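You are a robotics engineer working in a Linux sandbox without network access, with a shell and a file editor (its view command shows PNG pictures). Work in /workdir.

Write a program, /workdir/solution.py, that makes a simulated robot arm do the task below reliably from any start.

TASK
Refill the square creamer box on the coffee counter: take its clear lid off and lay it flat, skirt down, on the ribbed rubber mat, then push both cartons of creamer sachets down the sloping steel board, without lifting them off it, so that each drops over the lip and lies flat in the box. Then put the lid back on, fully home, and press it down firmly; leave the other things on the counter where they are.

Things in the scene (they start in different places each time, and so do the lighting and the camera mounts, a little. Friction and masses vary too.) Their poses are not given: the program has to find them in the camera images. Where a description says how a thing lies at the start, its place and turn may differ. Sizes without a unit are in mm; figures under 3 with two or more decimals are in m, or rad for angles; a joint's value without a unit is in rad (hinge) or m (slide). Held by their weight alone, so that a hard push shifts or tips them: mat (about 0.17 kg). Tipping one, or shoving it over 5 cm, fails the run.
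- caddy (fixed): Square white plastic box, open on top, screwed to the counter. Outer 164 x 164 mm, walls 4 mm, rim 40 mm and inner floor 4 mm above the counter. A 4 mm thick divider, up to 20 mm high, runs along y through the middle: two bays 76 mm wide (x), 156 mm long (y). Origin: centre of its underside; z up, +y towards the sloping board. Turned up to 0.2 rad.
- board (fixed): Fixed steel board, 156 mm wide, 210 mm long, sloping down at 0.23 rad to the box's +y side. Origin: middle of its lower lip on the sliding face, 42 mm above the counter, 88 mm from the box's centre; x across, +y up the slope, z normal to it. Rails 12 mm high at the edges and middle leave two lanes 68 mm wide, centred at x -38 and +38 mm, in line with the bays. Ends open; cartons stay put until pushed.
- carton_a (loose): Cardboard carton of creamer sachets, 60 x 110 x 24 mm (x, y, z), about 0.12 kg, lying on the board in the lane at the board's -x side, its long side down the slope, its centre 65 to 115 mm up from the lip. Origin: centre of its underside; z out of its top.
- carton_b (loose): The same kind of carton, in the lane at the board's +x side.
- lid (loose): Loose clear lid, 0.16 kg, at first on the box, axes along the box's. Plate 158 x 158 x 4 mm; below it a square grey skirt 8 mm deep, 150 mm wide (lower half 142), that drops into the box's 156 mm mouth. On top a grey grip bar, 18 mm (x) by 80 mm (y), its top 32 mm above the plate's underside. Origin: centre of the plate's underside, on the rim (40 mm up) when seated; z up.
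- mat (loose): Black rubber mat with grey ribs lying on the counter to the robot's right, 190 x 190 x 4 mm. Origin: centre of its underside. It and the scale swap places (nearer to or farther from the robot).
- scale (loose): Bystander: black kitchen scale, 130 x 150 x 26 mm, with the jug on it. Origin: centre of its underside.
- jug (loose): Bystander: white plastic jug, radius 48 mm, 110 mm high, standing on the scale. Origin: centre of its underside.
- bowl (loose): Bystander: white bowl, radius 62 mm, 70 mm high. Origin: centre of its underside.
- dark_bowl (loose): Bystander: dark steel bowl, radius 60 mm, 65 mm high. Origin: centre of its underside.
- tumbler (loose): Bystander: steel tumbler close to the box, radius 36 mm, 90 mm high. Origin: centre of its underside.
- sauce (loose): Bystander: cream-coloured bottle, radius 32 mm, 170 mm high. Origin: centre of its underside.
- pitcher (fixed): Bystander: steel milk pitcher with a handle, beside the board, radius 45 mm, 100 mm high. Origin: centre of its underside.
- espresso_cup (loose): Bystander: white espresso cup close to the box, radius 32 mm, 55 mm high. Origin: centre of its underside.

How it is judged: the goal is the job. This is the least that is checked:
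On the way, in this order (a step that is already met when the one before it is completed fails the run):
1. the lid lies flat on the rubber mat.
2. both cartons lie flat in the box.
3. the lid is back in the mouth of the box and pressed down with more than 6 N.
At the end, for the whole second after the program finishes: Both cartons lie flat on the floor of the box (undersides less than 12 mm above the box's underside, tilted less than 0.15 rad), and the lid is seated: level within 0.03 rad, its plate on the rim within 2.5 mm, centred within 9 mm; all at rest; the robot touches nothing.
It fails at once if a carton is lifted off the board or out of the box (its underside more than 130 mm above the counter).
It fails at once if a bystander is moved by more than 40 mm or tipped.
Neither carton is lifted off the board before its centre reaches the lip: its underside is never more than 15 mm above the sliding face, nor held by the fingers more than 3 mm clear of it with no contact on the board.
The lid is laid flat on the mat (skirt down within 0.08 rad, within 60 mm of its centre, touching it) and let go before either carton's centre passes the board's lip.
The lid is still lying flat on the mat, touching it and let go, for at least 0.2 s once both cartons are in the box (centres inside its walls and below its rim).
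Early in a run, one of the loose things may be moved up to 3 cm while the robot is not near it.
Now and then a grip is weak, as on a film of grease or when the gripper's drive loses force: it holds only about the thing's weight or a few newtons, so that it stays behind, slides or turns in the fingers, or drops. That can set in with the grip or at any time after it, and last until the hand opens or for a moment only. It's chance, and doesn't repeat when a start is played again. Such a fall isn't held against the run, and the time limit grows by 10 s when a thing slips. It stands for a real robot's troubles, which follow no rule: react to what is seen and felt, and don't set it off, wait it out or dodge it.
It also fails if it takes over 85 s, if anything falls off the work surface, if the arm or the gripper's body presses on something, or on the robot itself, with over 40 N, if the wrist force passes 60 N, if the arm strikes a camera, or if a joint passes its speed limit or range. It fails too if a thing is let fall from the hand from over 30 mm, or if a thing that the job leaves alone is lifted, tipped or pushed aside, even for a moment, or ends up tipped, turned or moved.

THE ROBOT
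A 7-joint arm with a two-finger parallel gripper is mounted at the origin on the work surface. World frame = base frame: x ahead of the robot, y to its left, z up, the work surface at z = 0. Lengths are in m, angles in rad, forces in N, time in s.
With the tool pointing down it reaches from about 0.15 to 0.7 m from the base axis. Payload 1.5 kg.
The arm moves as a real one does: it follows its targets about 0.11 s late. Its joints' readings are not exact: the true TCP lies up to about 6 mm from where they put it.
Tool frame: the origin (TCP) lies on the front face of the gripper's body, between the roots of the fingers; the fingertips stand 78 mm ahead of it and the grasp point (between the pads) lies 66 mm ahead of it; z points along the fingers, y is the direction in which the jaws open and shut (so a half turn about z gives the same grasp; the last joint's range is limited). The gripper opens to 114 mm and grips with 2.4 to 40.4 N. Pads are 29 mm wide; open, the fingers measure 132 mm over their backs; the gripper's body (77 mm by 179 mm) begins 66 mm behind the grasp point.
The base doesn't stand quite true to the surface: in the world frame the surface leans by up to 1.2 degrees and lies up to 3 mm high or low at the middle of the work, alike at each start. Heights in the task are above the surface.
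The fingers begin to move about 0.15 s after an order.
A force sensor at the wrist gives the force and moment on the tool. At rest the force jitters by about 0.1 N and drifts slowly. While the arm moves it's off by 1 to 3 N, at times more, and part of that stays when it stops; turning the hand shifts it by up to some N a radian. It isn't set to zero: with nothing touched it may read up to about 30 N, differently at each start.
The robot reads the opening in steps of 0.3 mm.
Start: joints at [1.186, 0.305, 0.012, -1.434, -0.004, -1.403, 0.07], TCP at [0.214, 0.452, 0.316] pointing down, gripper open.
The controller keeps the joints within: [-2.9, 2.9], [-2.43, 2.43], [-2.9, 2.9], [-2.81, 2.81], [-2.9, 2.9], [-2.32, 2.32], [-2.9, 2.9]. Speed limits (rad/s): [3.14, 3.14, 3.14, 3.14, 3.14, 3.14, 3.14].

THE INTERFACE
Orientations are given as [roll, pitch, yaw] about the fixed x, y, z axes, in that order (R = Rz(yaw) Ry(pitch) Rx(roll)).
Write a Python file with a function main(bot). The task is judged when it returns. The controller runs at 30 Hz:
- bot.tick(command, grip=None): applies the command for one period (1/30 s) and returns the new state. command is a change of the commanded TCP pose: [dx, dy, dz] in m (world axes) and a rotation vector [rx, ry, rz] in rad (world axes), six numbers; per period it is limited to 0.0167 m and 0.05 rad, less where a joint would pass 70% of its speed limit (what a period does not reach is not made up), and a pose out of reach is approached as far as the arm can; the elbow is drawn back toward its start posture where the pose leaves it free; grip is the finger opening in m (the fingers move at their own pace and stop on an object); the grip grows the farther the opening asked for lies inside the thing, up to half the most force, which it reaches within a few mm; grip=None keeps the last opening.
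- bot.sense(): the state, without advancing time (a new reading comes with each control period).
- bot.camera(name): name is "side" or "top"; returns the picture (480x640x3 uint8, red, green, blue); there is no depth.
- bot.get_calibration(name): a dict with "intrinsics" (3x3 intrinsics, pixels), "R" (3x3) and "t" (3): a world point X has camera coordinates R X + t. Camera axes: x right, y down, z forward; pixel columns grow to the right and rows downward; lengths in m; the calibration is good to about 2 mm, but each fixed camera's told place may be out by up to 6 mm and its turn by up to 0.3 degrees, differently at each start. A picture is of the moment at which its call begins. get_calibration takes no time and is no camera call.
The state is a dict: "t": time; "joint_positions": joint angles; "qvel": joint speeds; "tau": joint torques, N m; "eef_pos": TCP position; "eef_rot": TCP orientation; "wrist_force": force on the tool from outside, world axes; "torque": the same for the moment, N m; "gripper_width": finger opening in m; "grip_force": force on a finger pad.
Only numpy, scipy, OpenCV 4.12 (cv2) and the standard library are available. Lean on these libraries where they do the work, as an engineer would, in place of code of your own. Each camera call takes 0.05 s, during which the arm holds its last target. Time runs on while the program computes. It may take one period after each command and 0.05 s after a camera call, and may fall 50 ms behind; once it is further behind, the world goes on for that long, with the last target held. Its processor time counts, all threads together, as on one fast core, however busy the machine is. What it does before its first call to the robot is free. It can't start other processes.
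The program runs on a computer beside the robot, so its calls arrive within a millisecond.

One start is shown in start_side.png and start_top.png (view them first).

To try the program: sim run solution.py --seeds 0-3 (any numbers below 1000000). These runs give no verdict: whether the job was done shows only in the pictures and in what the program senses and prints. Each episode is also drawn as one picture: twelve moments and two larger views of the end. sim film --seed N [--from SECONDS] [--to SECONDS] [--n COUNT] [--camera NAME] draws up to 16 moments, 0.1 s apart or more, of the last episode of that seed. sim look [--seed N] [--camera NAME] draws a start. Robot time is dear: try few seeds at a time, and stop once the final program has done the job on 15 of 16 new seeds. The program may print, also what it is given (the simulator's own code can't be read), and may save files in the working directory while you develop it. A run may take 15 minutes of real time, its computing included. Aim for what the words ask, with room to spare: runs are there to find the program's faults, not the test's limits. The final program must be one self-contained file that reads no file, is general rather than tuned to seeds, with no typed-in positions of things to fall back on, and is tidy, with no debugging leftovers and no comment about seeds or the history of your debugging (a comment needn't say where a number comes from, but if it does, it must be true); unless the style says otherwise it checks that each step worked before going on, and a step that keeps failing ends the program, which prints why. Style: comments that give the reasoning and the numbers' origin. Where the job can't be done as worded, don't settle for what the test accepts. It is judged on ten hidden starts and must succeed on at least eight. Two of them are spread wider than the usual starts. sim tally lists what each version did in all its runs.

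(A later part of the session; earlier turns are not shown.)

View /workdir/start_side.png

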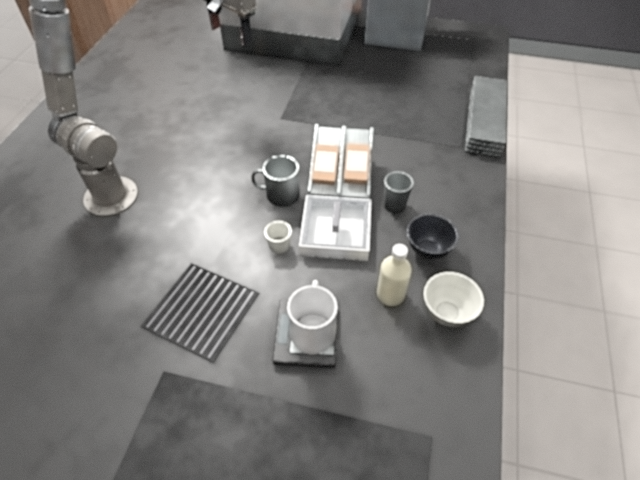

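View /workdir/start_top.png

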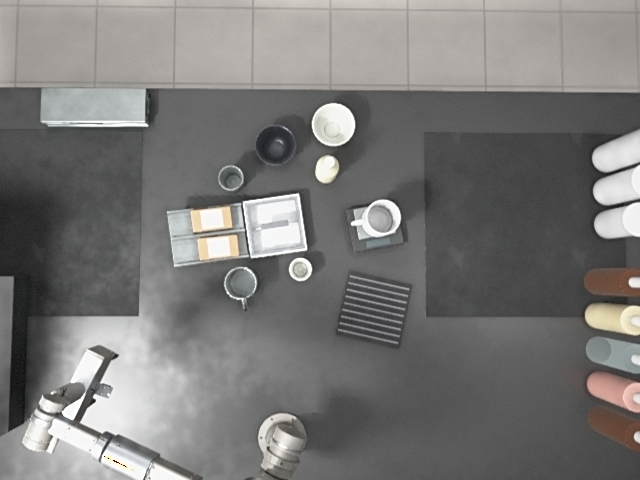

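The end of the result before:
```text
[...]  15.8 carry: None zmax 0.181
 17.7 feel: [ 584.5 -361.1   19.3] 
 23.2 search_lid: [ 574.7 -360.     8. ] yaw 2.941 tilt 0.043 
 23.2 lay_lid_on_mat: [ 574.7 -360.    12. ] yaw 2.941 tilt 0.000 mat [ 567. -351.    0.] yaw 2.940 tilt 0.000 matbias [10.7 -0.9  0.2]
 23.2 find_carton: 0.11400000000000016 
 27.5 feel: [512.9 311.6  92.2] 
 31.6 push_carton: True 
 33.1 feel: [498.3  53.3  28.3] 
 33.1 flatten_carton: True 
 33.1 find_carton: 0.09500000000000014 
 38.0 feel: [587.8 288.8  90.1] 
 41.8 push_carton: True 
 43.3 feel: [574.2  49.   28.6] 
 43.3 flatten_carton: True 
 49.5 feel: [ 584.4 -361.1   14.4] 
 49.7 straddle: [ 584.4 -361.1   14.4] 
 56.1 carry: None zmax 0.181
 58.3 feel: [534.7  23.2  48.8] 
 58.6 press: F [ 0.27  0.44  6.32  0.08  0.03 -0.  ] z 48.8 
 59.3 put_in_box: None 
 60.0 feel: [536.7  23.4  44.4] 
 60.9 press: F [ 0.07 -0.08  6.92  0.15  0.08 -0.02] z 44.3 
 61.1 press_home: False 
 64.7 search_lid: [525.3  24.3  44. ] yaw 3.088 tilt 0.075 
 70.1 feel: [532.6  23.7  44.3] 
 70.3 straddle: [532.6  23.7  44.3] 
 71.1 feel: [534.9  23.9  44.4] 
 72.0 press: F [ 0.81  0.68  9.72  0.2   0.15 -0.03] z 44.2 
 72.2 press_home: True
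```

```bash
cd /workdir; cat > dev/pl.py <<'E'
import pickle,sys,numpy as np
np.set_printoptions(precision=2,suppress=True,linewidth=200)
d=pickle.load(open(f'data/{sys.argv[1]}.pkl','rb')); L=d['log']; f0=L[0]['wrist_force']; t0=L[0]['torque']
a=list(map(float,sys.argv[3:]))
for l in L[::int(sys.argv[2])]:
    if any(x<=l['t']<=y for x,y in zip(a[::2],a[1::2])):
        print(f"{l['t']:.2f}",l['tag'][:7],(l['eef_pos']*1000-[0,0,78]).round(1),((l['cmd']-l['eef_pos'])*1000).round(1),(l['wrist_force']-f0).round(1),l['torque']-t0,round(l['gripper_width']*1000,1),round(l['grip_force'],1))
E
python3 dev/pl.py r000 3 5.6 6.9 7.7 11.2 13.3 17 47.2 49.3 54.6 60
```

View /workdir/pics/film_26_0.png

```text
5.67 measure [443.1  77.   49.5] [ 1.4  0.5 -1.7] [-0.1  0.1  0.3] [ 0.05 -0.01 -0.01] 49.9 0.0
5.77 measure [443.1  77.   47.7] [ 1.4  0.5 -1.7] [-0.1  0.  -0. ] [ 0.07 -0.   -0.  ] 49.9 0.0
5.87 measure [443.1  77.   45.9] [ 1.4  0.5 -1.7] [-0.1  0.1  0.1] [ 0.07 -0.02 -0.01] 49.9 0.0
5.97 measure [443.1  77.   44.2] [ 1.4  0.5 -1.8] [-1.   0.1  5.6] [ 0.16 -0.06 -0.  ] 49.9 3.4
6.07 measure [443.1  77.   44.2] [1.3 0.5 0.4] [-1.   0.6  7.2] [ 0.18 -0.05  0.02] 49.9 3.5
6.17 measure [443.1  77.   44.3] [1.4 0.5 4.8] [0.3 0.5 0.3] [ 0.12 -0.15 -0.  ] 49.9 0.2
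6.27 measure [439.3  76.1  46.7] [5.1 1.4 5.5] [-1.7 -0.4  0.2] [ 0.05  0.08 -0.01] 49.9 0.0
6.37 measure [441.5  76.5  49.4] [3.  1.1 2.8] [-0.5 -0.1 -0. ] [ 0.06 -0.01 -0.01] 49.9 0.0
6.47 measure [442.5  76.8  50.8] [2.  0.7 1.4] [-0.7  0.1  0. ] [0.06 0.   0.  ] 49.9 0.0
6.57 measure [442.7  76.8  51.5] [2.4 0.6 0.7] [-0.7 -0.1 -0.3] [ 0.06  0.01 -0.01] 49.9 0.0
6.67 measure [443.9  76.8  52.4] [ 2.9  0.5 -0.2] [-0.2  0.1 -0.2] [ 0.06  0.   -0.01] 49.9 0.0
6.77 measure [446.1  76.8  53.8] [ 2.5  0.4 -1.5] [-0.5 -0.  -0.4] [ 0.06 -0.01 -0.01] 49.9 0.0
6.87 measure [448.2  76.6  54.7] [ 2.3  0.4 -2.5] [-0.5  0.3  0.1] [ 0.06  0.   -0.  ] 49.9 0.0
7.77 measure [463.9  75.2  52.6] [ 2.7  0.4 -0.4] [-0.2  0.3 -0.2] [ 0.07  0.01 -0.01] 49.9 0.2
7.87 measure [464.4  74.9  52.6] [ 4.   0.5 -0.4] [-0.5  0.4 -0. ] [ 0.09  0.02 -0.01] 49.9 0.1
7.97 measure [466.5  74.7  52.6] [ 3.6  0.6 -0.4] [-0.7  0.1  0.1] [ 0.07  0.04 -0.  ] 49.9 0.2
8.07 measure [467.4  74.6  52.5] [ 4.6  0.5 -0.2] [-3.1  0.5  2.3] [0.11 0.54 0.03] 49.9 1.3
8.17 measure [467.6  74.6  52.3] [-0.7  1.  -0.1] [-5.3  0.5  4.1] [0.19 0.99 0.03] 49.9 2.4
8.27 measure [467.2  74.6  51.7] [-1.2  1.   0.3] [-3.1  0.2  2.5] [0.1  0.56 0.03] 49.9 1.3
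8.37 measure [466.6  74.6  51.2] [-3.5  1.3  0.2] [-0.4 -0.4  0. ] [ 0.05 -0.01 -0.  ] 49.9 0.0
8.47 measure [463.6  75.1  50.8] [-4.6  1.1 -0.2] [-0.5 -0.   0.1] [ 0.06 -0.01  0.  ] 49.9 0.0
8.57 measure [457.5  75.6  50. ] [-2.9  1.1 -0.4] [-0.  -0.  -0.3] [ 0.05 -0.    0.  ] 49.9 0.0
8.67 measure [452.7  76.4  49.4] [-1.8  0.6 -0.6] [-0.3 -0.2 -0.4] [ 0.07 -0.   -0.  ] 49.9 0.0
8.77 measure [449.  77.  49.] [-0.5  0.2 -0.7] [ 0.2  0.2 -0.3] [0.07 0.   0.  ] 49.9 0.0
8.97 carry [446.5  77.1  48.7] [ 1.5  0.1 -0.5] [-0.4 -0.1  0.1] [ 0.06 -0.01  0.  ] 49.9 0.0
9.07 carry [446.9  77.2  48.7] [ 1.1  0.  -0.5] [-0.4 -0.1 -0.1] [ 0.06 -0.01  0.01] 49.9 0.0
9.17 carry [447.1  77.2  48.7] [ 1.   0.  -0.5] [-0.3 -0.  -0.1] [ 0.05 -0.01  0.01] 49.9 0.0
9.27 carry [447.   77.2  48.7] [ 1.   0.1 -0.5] [-0.2  0.   0.1] [ 0.06  0.01 -0.01] 49.4 0.0
9.37 carry [446.9  77.1  48.7] [ 1.1  0.2 -0.5] [-0.1  0.  -0.1] [ 0.07 -0.01 -0.  ] 41.4 0.0
9.47 carry [446.8  76.7  48.7] [ 1.2  0.5 -0.5] [-0.3 -0.1 -0.1] [0.07 0.   0.  ] 30.4 0.0
9.57 carry [447.7  76.6  48.8] [ 0.3  0.6 -0.6] [0.8 0.1 0.1] [ 0.07 -0.13  0.01] 19.1 0.1
9.67 carry [447.1  76.6  48.8] [ 0.9  0.6 -0.6] [-0.5 -0.2  0.1] [ 0.01 -0.08 -0.  ] 17.8 20.2
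9.77 carry [447.1  76.6  48.8] [ 1.   0.6 -0.1] [-0.2  0.2  1. ] [ 0.06 -0.11  0.01] 17.8 20.2
9.87 carry [446.3  76.6  50.1] [1.7 0.6 4.8] [ 1.4  0.2 -2.4] [ 0.11 -0.41  0.1 ] 17.8 20.2
9.97 carry [445.4  76.   57.7] [2.6 1.2 9. ] [ 0.3  0.5 -2.2] [ 0.06 -0.19 -0.01] 17.8 20.2
10.07 carry [442.   75.3  69.5] [ 6.   1.9 11. ] [-0.8  0.6 -2.5] [ 0.07  0.03 -0.03] 17.8 20.2
10.17 carry [444.3  76.   83.1] [3.7 1.2 9.2] [-0.1  0.8 -1.7] [ 0.07 -0.1  -0.01] 17.8 20.2
10.27 carry [444.6  75.9  93.7] [3.5 1.3 4.9] [-0.8 -0.3 -1.2] [ 0.02 -0.   -0.01] 17.8 20.2
10.37 carry [445.5  76.2  98.3] [2.9 0.5 0.7] [-0.5 -0.1 -1.1] [ 0.05 -0.    0.01] 17.8 20.2
10.47 carry [446.3  75.6  99.2] [ 3.6 -1.6 -0.2] [-0.2  0.8 -1.5] [ 0.09  0.01 -0.01] 17.8 20.2
10.57 carry [448.2  72.3 100.6] [ 4.4 -3.5 -1.6] [-0.5  0.2 -1.2] [ 0.08  0.02 -0.  ] 17.8 20.2
10.67 carry [451.7  67.  101.2] [ 4.5 -5.9 -2.2] [ 0.1  0.3 -0.7] [ 0.1   0.   -0.01] 17.8 20.2
10.77 carry [455.9  58.6 100.8] [ 4.2 -7.6 -1.8] [-0.9  0.2 -1.1] [ 0.08 -0.01 -0.  ] 17.8 20.2
10.87 carry [460.3  47.2 100.3] [ 3.4 -9.  -1.3] [-0.6  0.1 -1.5] [ 0.09 -0.03 -0.01] 17.8 20.2
10.97 carry [463.5  33.3  99.8] [  3.1 -10.3  -0.8] [ 0.   0.6 -1.6] [ 0.08 -0.02  0.  ] 17.8 20.2
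11.07 carry [466.1  17.3  99.7] [  2.2 -11.6  -0.7] [ 0.2  0.5 -1.8] [ 0.08 -0.01  0.  ] 17.8 20.2
11.17 carry [467.4  -0.7  99.6] [  1.1 -12.9  -0.6] [-1.   0.8 -1.7] [ 0.08 -0.02 -0.  ] 17.8 20.2
13.37 carry [ 350.3 -338.3   90.8] [ -1.7   2.  -10.3] [ 0.5 -0.3 -1.2] [-0.02 -0.08  0.  ] 17.8 20.2
13.47 carry [ 349.8 -336.    77.8] [ -1.2  -0.3 -11.1] [-0.7  0.3 -0.8] [0.05 0.01 0.  ] 17.8 20.2
13.57 carry [ 349.1 -335.6   64.2] [-0.5 -0.7 -9.3] [-0.7  0.1 -1.7] [0.03 0.01 0.  ] 17.8 20.2
13.67 carry [ 349.1 -335.8   53.8] [-0.5 -0.5 -5.1] [ 0.   0.3 -1.9] [ 0.05 -0.02 -0.01] 17.8 20.2
13.77 carry [ 348.3 -335.9   49.4] [ 0.3 -0.4 -1.2] [-0.2  0.2 -1.4] [ 0.04 -0.01 -0.01] 17.8 20.2
13.87 carry [ 347.8 -336.1   48.7] [ 0.8 -0.2 -0.5] [-0.4  0.3 -1.1] [ 0.06  0.01 -0.01] 17.8 20.2
13.97 carry [ 347.5 -336.5   48.3] [ 1.1  0.2 -0.1] [-0.5  0.2 -1. ] [ 0.05 -0.   -0.  ] 17.8 20.2
14.07 carry [ 347.2 -336.7   47.9] [ 1.4  0.4 -0.9] [-0.3  0.5 -1.1] [ 0.06 -0.01 -0.01] 17.8 20.2
14.17 carry [ 347.2 -336.9   47.1] [ 1.4  0.5 -1.9] [-0.3  0.5 -1. ] [ 0.06 -0.   -0.01] 17.8 20.2
14.27 carry [ 347.2 -336.9   45.7] [ 1.4  0.6 -2.3] [-0.5 -0.1 -1.2] [ 0.05  0.   -0.  ] 17.8 20.2
14.37 carry [ 347.2 -336.9   43.8] [ 1.4  0.6 -2.2] [-0.4  0.2 -1.2] [ 0.05 -0.    0.  ] 17.8 20.2
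14.47 carry [ 347.2 -336.9   41.8] [ 1.4  0.6 -2. ] [-0.1  0.  -1.1] [ 0.04 -0.01 -0.  ] 17.8 20.2
14.57 carry [ 347.2 -336.9   39.9] [ 1.4  0.5 -1.9] [-0.3 -0.1 -1.1] [ 0.04 -0.    0.  ] 17.8 20.2
14.67 carry [ 347.2 -336.8   38. ] [ 1.4  0.5 -1.8] [-0.2  0.1 -1.2] [ 0.06 -0.01 -0.01] 17.8 20.2
14.77 carry [ 347.2 -336.9   36.1] [ 1.4  0.5 -1.7] [-0.1  0.3 -1.1] [ 0.05 -0.01 -0.01] 17.8 20.2
14.87 carry [ 347.2 -336.8   34.3] [ 1.4  0.5 -1.7] [-0.4  0.  -1.5] [ 0.04 -0.01 -0.01] 17.8 20.2
14.97 carry [ 347.2 -336.9   32.5] [ 1.4  0.5 -1.7] [-0.4  0.1 -1.1] [ 0.05 -0.01 -0.  ] 17.8 20.2
15.07 carry [ 347.2 -336.8   30.7] [ 1.4  0.5 -1.7] [-0.4  0.2 -1.1] [ 0.04  0.   -0.  ] 17.8 20.2
15.17 carry [ 347.2 -336.8   28.9] [ 1.4  0.5 -1.7] [-0.7  0.2 -1.1] [0.04 0.   0.  ] 17.8 20.2
15.27 carry [ 347.2 -336.9   27.1] [ 1.4  0.5 -1.7] [-0.2  0.  -1.2] [ 0.05  0.   -0.  ] 17.8 20.2
15.37 carry [ 347.2 -336.8   25.3] [ 1.4  0.5 -1.7] [-0.3  0.  -1.4] [ 0.04 -0.01  0.  ] 17.8 20.2
15.47 carry [ 347.2 -336.9   23.5] [ 1.4  0.5 -1.7] [-0.3  0.1 -1.4] [ 0.05 -0.    0.  ] 17.8 20.2
15.57 carry [ 347.2 -336.8   21.7] [ 1.4  0.5 -1.7] [-0.1 -0.1 -1.3] [ 0.05 -0.    0.  ] 17.8 20.2
15.67 carry [ 347.3 -336.8   20. ] [ 1.3  0.5 -1.8] [ 0.2  0.4 -1. ] [ 0.07 -0.04  0.  ] 17.8 20.2
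15.77 carry [ 347.3 -336.8   18.5] [ 1.3  0.5 -2.1] [-0.7  1.3  3.4] [ 0.24 -0.07  0.02] 17.8 20.2
15.87 carry [ 347.2 -337.4   17.3] [ 1.4  1.  -2.7] [-1.3  1.1  3.6] [0.16 0.04 0.03] 17.8 20.2
15.97 carry [ 347.1 -337.7   15.4] [ 1.5  1.4 -2.6] [-1.1  0.8  3.6] [0.1  0.02 0.05] 17.8 20.2
16.07 carry [ 347.1 -337.9   13.4] [ 1.5  1.5 -2.4] [-0.9  0.6 10.6] [ 0.18 -0.14  0.07] 17.8 24.9
16.17 carry [ 347.1 -337.9   13.4] [1.5 1.6 0. ] [-1.9  1.4 10.8] [0.32 0.02 0.06] 17.8 24.5
16.27 carry [ 347.  -337.9   13.4] [1.6 1.5 0. ] [-1.1  0.3 10.4] [ 0.19  0.04 -0.  ] 18.3 5.1
16.37 carry [ 343.7 -337.7   13.5] [ 4.9  1.4 -0.1] [-5.6  3.3 16.2] [0.83 0.73 0.04] 26.6 8.0
16.47 carry [ 339.1 -337.3   13.8] [ 9.5  1.  -0.3] [-9.4  7.8 21.5] [1.59 1.32 0.2 ] 37.4 10.6
16.57 carry [ 336.  -337.6   14.1] [12.6  1.3 -0.6] [-11.4   8.9  22.4] [1.74 1.65 0.15] 47.4 11.2
16.67 carry [ 336.3 -338.5   14.1] [12.3  2.2 -0.6] [-9.7  7.2 20.5] [1.44 1.37 0.11] 49.4 10.2
16.77 carry [ 336.2 -338.5   14.1] [12.4  2.2 -0.6] [-10.1   7.4  21.4] [1.5  1.4  0.13] 49.9 10.8
16.87 search_ [ 336.2 -338.5   14.1] [12.4  2.1  1.4] [-9.9  7.2 17.5] [1.44 1.49 0.13] 49.9 8.9
16.97 search_ [ 344.7 -339.3   15.4] [ 3.9  3.  10.7] [ 0.2 -2.6  0.2] [-0.14 -0.04 -0.03] 49.9 0.0
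47.24 straddl [ 347.2 -337.    18.1] [ 1.4  0.5 -1.7] [-0.2  0.3 -0.1] [ 0.04  0.01 -0.01] 49.9 0.0
47.34 straddl [ 347.2 -337.    16.3] [ 1.4  0.5 -1.7] [-0.3  0.2  0.2] [ 0.05  0.   -0.01] 49.9 0.0
47.44 straddl [ 347.2 -337.    14.5] [ 1.4  0.5 -1.7] [-0.1  0.2  0.2] [ 0.04 -0.    0.  ] 49.9 0.0
47.54 straddl [ 347.2 -337.    13.5] [ 1.4  0.6 -2.5] [-1.2  1.5  6.8] [0.32 0.01 0.  ] 49.9 3.3
47.64 straddl [ 347.3 -337.1   13.5] [1.4 0.6 1.1] [-0.9  1.5  8. ] [ 0.34 -0.09  0.03] 49.9 4.0
47.74 straddl [ 347.3 -337.    13.6] [1.4 0.6 3.7] [-0.2  0.3  1.8] [ 0.08 -0.07 -0.  ] 49.9 0.8
47.84 carry [ 346.7 -336.6   14.2] [1.9 0.2 3.4] [-0.1  0.4  0. ] [ 0.04 -0.01 -0.01] 49.9 0.0
47.94 carry [ 345.9 -335.9   15. ] [ 2.7 -0.5  2.6] [0.2 0.3 0.1] [ 0.04 -0.02 -0.01] 49.9 0.0
48.04 carry [ 345.9 -336.    15.9] [ 2.7 -0.5  1.7] [0.1 0.2 0.1] [ 0.04 -0.02 -0.01] 49.9 0.0
48.14 carry [ 346.1 -336.1   16.6] [ 2.5 -0.3  0.9] [-0.4  0.1 -0.2] [ 0.03  0.   -0.01] 47.4 0.0
48.24 carry [ 346.3 -336.2   17.1] [ 2.3 -0.2  0.4] [-0.9  0.1 -0. ] [ 0.02 -0.1  -0.  ] 37.6 0.9
48.34 carry [ 348.  -337.2   17.5] [0.6 0.7 0. ] [ 0.6 -0.1 -0.3] [ 0.01 -0.09  0.01] 26.6 0.1
48.44 carry [ 347.7 -337.2   17.7] [ 1.   0.8 -0.2] [-0.   0.5 -0.6] [-0.02 -0.12 -0.  ] 17.8 20.2
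48.54 carry [ 347.4 -337.4   17.8] [ 1.2  0.9 -0.3] [-0.2 -0.2 -0.7] [-0.05 -0.06 -0.01] 17.8 20.2
48.64 carry [ 347.3 -337.2   18. ] [1.4 0.7 0.7] [ 0.2 -0.4 -1.4] [-0.   -0.05  0.  ] 17.8 20.2
48.74 carry [ 346.2 -336.1   20.1] [ 2.4 -0.3  4.1] [-0.1 -0.  -2. ] [ 0.05 -0.01 -0.  ] 17.8 20.2
48.84 carry [ 345.8 -335.7   27.1] [ 2.9 -0.7  6.9] [-0.7  0.3 -1.9] [ 0.07  0.01 -0.01] 17.8 20.2
48.94 carry [ 346.7 -336.6   38.1] [1.9 0.1 8.5] [ 0.1 -0.  -2.1] [ 0.03 -0.02 -0.01] 17.8 20.2
49.04 carry [ 347.2 -337.    51.5] [1.5 0.5 9.2] [ 0.4 -0.6 -1. ] [ 0.05 -0.01 -0.01] 17.8 20.2
49.14 carry [ 347.2 -336.9   65.6] [1.5 0.5 8.9] [-0.9  1.  -1.2] [ 0.05 -0.01 -0.01] 17.8 20.2
49.24 carry [ 347.2 -337.    78.8] [1.4 0.5 7.4] [-0.4  0.6 -1.3] [ 0.04 -0.02 -0.  ] 17.8 20.2
54.64 carry [446.6  76.7  55.3] [ 1.4  0.5 -1.7] [-0.3  0.1 -1.1] [ 0.07 -0.   -0.01] 17.8 20.2
54.74 carry [446.6  76.7  53.5] [ 1.4  0.5 -1.7] [-0.3  0.4 -1.1] [ 0.07 -0.01 -0.  ] 17.8 20.2
54.84 carry [446.7  76.7  52.3] [ 1.3  0.5 -2.3] [-0.8  0.9  3. ] [-0.09 -0.06 -0.01] 17.8 20.2
54.94 carry [446.8  77.   51. ] [ 1.2  0.2 -2.8] [-0.8  1.1  3.2] [-0.07 -0.04 -0.  ] 17.8 20.2
55.04 carry [446.9  77.1  50.4] [1.2 0.1 0. ] [-1.6  1.6 10. ] [ 0.02  0.11 -0.01] 17.8 20.2
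55.14 carry [446.8  77.1  50.4] [1.2 0.1 0.2] [-0.8  1.6  9. ] [ 0.03 -0.01 -0.01] 17.8 20.2
55.24 carry [446.8  77.1  50.4] [1.3 0.1 0.3] [-0.7  1.8  8.3] [ 0.02  0.   -0.  ] 17.8 20.2
55.34 carry [446.8  77.1  50.4] [1.3 0.1 0.7] [-0.4  1.5  7.7] [ 0.02  0.   -0.01] 17.8 20.2
55.44 carry [446.4  76.9  50.6] [1.6 0.3 4.9] [0.8 0.6 1. ] [-0.06 -0.27  0.  ] 17.8 20.2
55.54 carry [444.6  75.7  53.7] [3.5 1.5 7.2] [-0.7 -0.1 -1.5] [ 0.06  0.   -0.01] 17.8 20.2
55.64 carry [443.2  75.3  58.1] [4.9 2.2 4.1] [-1.1 -0.2 -1.2] [ 0.07  0.05 -0.02] 17.8 20.2
55.74 carry [446.   76.8  60.4] [2.4 3.8 1.9] [-0.2 -0.  -1.2] [ 0.04 -0.01  0.01] 17.8 20.2
55.84 carry [446.8  79.2  61.3] [1.6 2.5 0.9] [-0.4  0.4 -1.2] [ 0.06 -0.   -0.01] 17.8 20.2
55.94 carry [446.6  81.9  61.8] [ 1.8 -0.2  0.4] [-0.3 -0.  -1.6] [ 0.06 -0.01  0.01] 17.8 20.2
56.04 carry [446.8  82.2  62.2] [ 1.7 -0.5 -0. ] [-0.  -0.1 -1.2] [ 0.05 -0.01 -0.01] 17.8 20.2
56.14 carry [446.9  81.7  62.4] [ 1.6 -0.  -0.8] [-0.4  0.  -1.4] [ 0.07 -0.02  0.01] 17.8 20.2
56.24 carry [446.9  81.5  62.5] [ 1.5  0.2 -2.6] [-0.5 -0.1 -1.6] [ 0.06 -0.    0.  ] 17.8 20.2
56.34 carry [448.   81.6  62.5] [ 0.4  0.1 -4.5] [-0.4  0.3 -1.3] [0.06 0.   0.01] 17.8 20.2
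56.44 carry [449.1  81.7  61.2] [-0.7 -0.1 -5. ] [-0.3  0.  -1.1] [ 0.06 -0.01  0.  ] 17.8 20.2
56.54 carry [448.8  81.6  58.6] [-0.4  0.  -4.2] [-0.   0.1 -1.2] [ 0.08  0.02 -0.  ] 17.8 20.2
56.64 carry [448.   81.4  55.7] [ 0.5  0.3 -3.1] [-0.1  0.5 -1.2] [ 0.07  0.02 -0.  ] 17.8 20.2
56.74 carry [447.6  81.3  53.3] [ 0.9  0.4 -2.5] [ 0.  -0.1 -1. ] [ 0.07  0.01 -0.  ] 17.8 20.2
56.84 carry [447.3  81.2  51.1] [ 1.1  0.5 -2.1] [-0.3 -0.2 -1.2] [ 0.06 -0.   -0.  ] 17.8 20.2
56.94 carry [447.3  81.1  49.9] [ 1.1  0.6 -2.7] [-1.1  0.1  3.7] [0.37 0.03 0.  ] 17.8 20.2
57.04 carry [447.4  80.7  48.5] [ 1.1  1.  -3.1] [-1.4  0.5  3.9] [ 0.33  0.02 -0.  ] 17.8 20.2
57.14 carry [447.4  80.7  48.4] [1.  0.9 0. ] [-2.4  0.  13.1] [ 0.33  0.3  -0.01] 17.8 20.2
57.24 carry [447.4  80.8  48.4] [1.1 0.9 0.4] [-0.9 -0.1  9.6] [0.33 0.   0.  ] 17.8 20.2
57.34 carry [447.4  80.7  48.4] [1.1 0.9 0.6] [-0.9 -0.2  9. ] [ 0.32 -0.01 -0.  ] 17.8 20.2
57.44 carry [447.4  80.7  48.4] [1.1 0.9 0.6] [-0.8  0.1  8.6] [ 0.31  0.   -0.  ] 17.8 20.2
57.54 carry [447.3  80.8  48.2] [1.1 0.9 0.9] [ 0.6 -0.2  1.3] [ 0.04 -0.07 -0.  ] 18.3 0.0
57.64 carry [445.4  80.7  47.9] [3.1 1.  1.2] [-0.5  0.4 -0.7] [ 0.08 -0.   -0.  ] 26.6 0.0
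57.74 carry [446.4  81.1  47.8] [2.1 0.6 1.2] [-0.6  0.1 -0.7] [ 0.06 -0.01 -0.  ] 37.6 0.0
57.84 carry [446.2  81.1  47.9] [2.2 0.6 1.1] [-0.5  0.1 -0.7] [ 0.07 -0.   -0.01] 47.4 0.0
57.94 carry [445.5  80.8  48.1] [2.9 0.9 1. ] [-0.3  0.3 -0. ] [ 0.07 -0.01 -0.  ] 49.7 0.0
58.04 carry [446.4  81.   48.1] [2.1 0.7 0.9] [-0.1  0.3  0.5] [ 0.07 -0.01 -0.01] 49.9 0.0
58.14 press_h [446.7  81.1  48.2] [1.8 0.6 0.8] [-0.4  0.1  0.2] [ 0.06  0.01 -0.02] 49.9 0.0
58.24 press_h [446.8  81.1  48.4] [1.7 0.6 0.7] [-0.3  0.1 -0. ] [ 0.07 -0.01 -0.  ] 49.9 0.0
58.34 press_h [446.8  81.1  48.5] [ 1.6  0.6 -0.7] [-0.3  0.4  0.3] [ 0.06 -0.01 -0.  ] 49.9 0.0
58.44 press_h [447.2  81.2  48.6] [ 1.2  0.5 -2.5] [-0.2  0.2  0.2] [ 0.06  0.   -0.01] 49.9 0.0
58.54 press_h [448.4  81.5  48.5] [ 0.1  0.2 -4.2] [-0.5  0.3  0.4] [ 0.07  0.   -0.  ] 49.9 0.0
58.64 press_h [449.2  81.7  47.1] [-0.8 -0.  -4.6] [-0.3  0.3  0. ] [ 0.07  0.   -0.  ] 49.9 0.0
58.74 press_h [448.6  81.6  44.4] [-0.1  0.1 -3.7] [-0.6  0.1  2.1] [ 0.12 -0.02 -0.01] 49.9 1.9
58.84 press_h [448.6  81.5  44.3] [-0.1  0.2  0. ] [ 0.6  1.2 10.4] [ 0.31  0.14 -0.  ] 49.9 5.2
58.94 press_h [448.6  81.5  44.3] [-0.1  0.2 -0.3] [0.8 1.1 7.7] [ 0.25  0.02 -0.01] 49.9 3.8
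59.04 press_h [448.6  81.4  44.3] [-0.1  0.2 -0.8] [1.1 0.9 7.2] [ 0.24 -0.07 -0.02] 49.9 3.6
59.14 press_h [448.6  81.4  44.4] [-0.1  0.3 -1.3] [1.2 0.8 6.6] [ 0.25 -0.09 -0.01] 49.9 3.4
59.24 press_h [448.5  81.4  44.3] [-0.1  0.3 -1.8] [1.  0.9 7. ] [ 0.24 -0.02 -0.01] 49.9 3.5
59.34 press_h [448.5  81.4  44.3] [-0.1  0.2 -2.3] [0.3 0.8 7.2] [0.22 0.09 0.  ] 49.9 3.7
59.44 press_h [448.5  81.4  44.4] [-0.1  0.3 -2.7] [0.3 0.7 7.4] [ 0.21  0.12 -0.  ] 49.9 3.7
59.54 press_h [448.5  81.4  44.4] [-0.1  0.3 -3.2] [0.2 0.6 7.3] [ 0.21  0.11 -0.  ] 49.9 3.6
59.64 press_h [448.5  81.4  44.3] [-0.1  0.3 -3.7] [0.5 0.7 8.5] [0.24 0.13 0.  ] 49.9 4.3
59.74 press_h [448.6  81.5  44.3] [-0.1  0.2 -4. ] [ 0.6  0.9 10.2] [0.28 0.16 0.01] 49.9 5.1
59.84 press_h [448.5  81.4  44.3] [-0.1  0.3 -2. ] [ 0.6  0.9 10.1] [ 0.29  0.13 -0.01] 49.9 5.0
59.94 search_ [448.6  81.5  44.3] [-0.1  0.2 -0.1] [0.6 0.7 7.7] [ 0.25  0.05 -0.  ] 49.9 3.9
```

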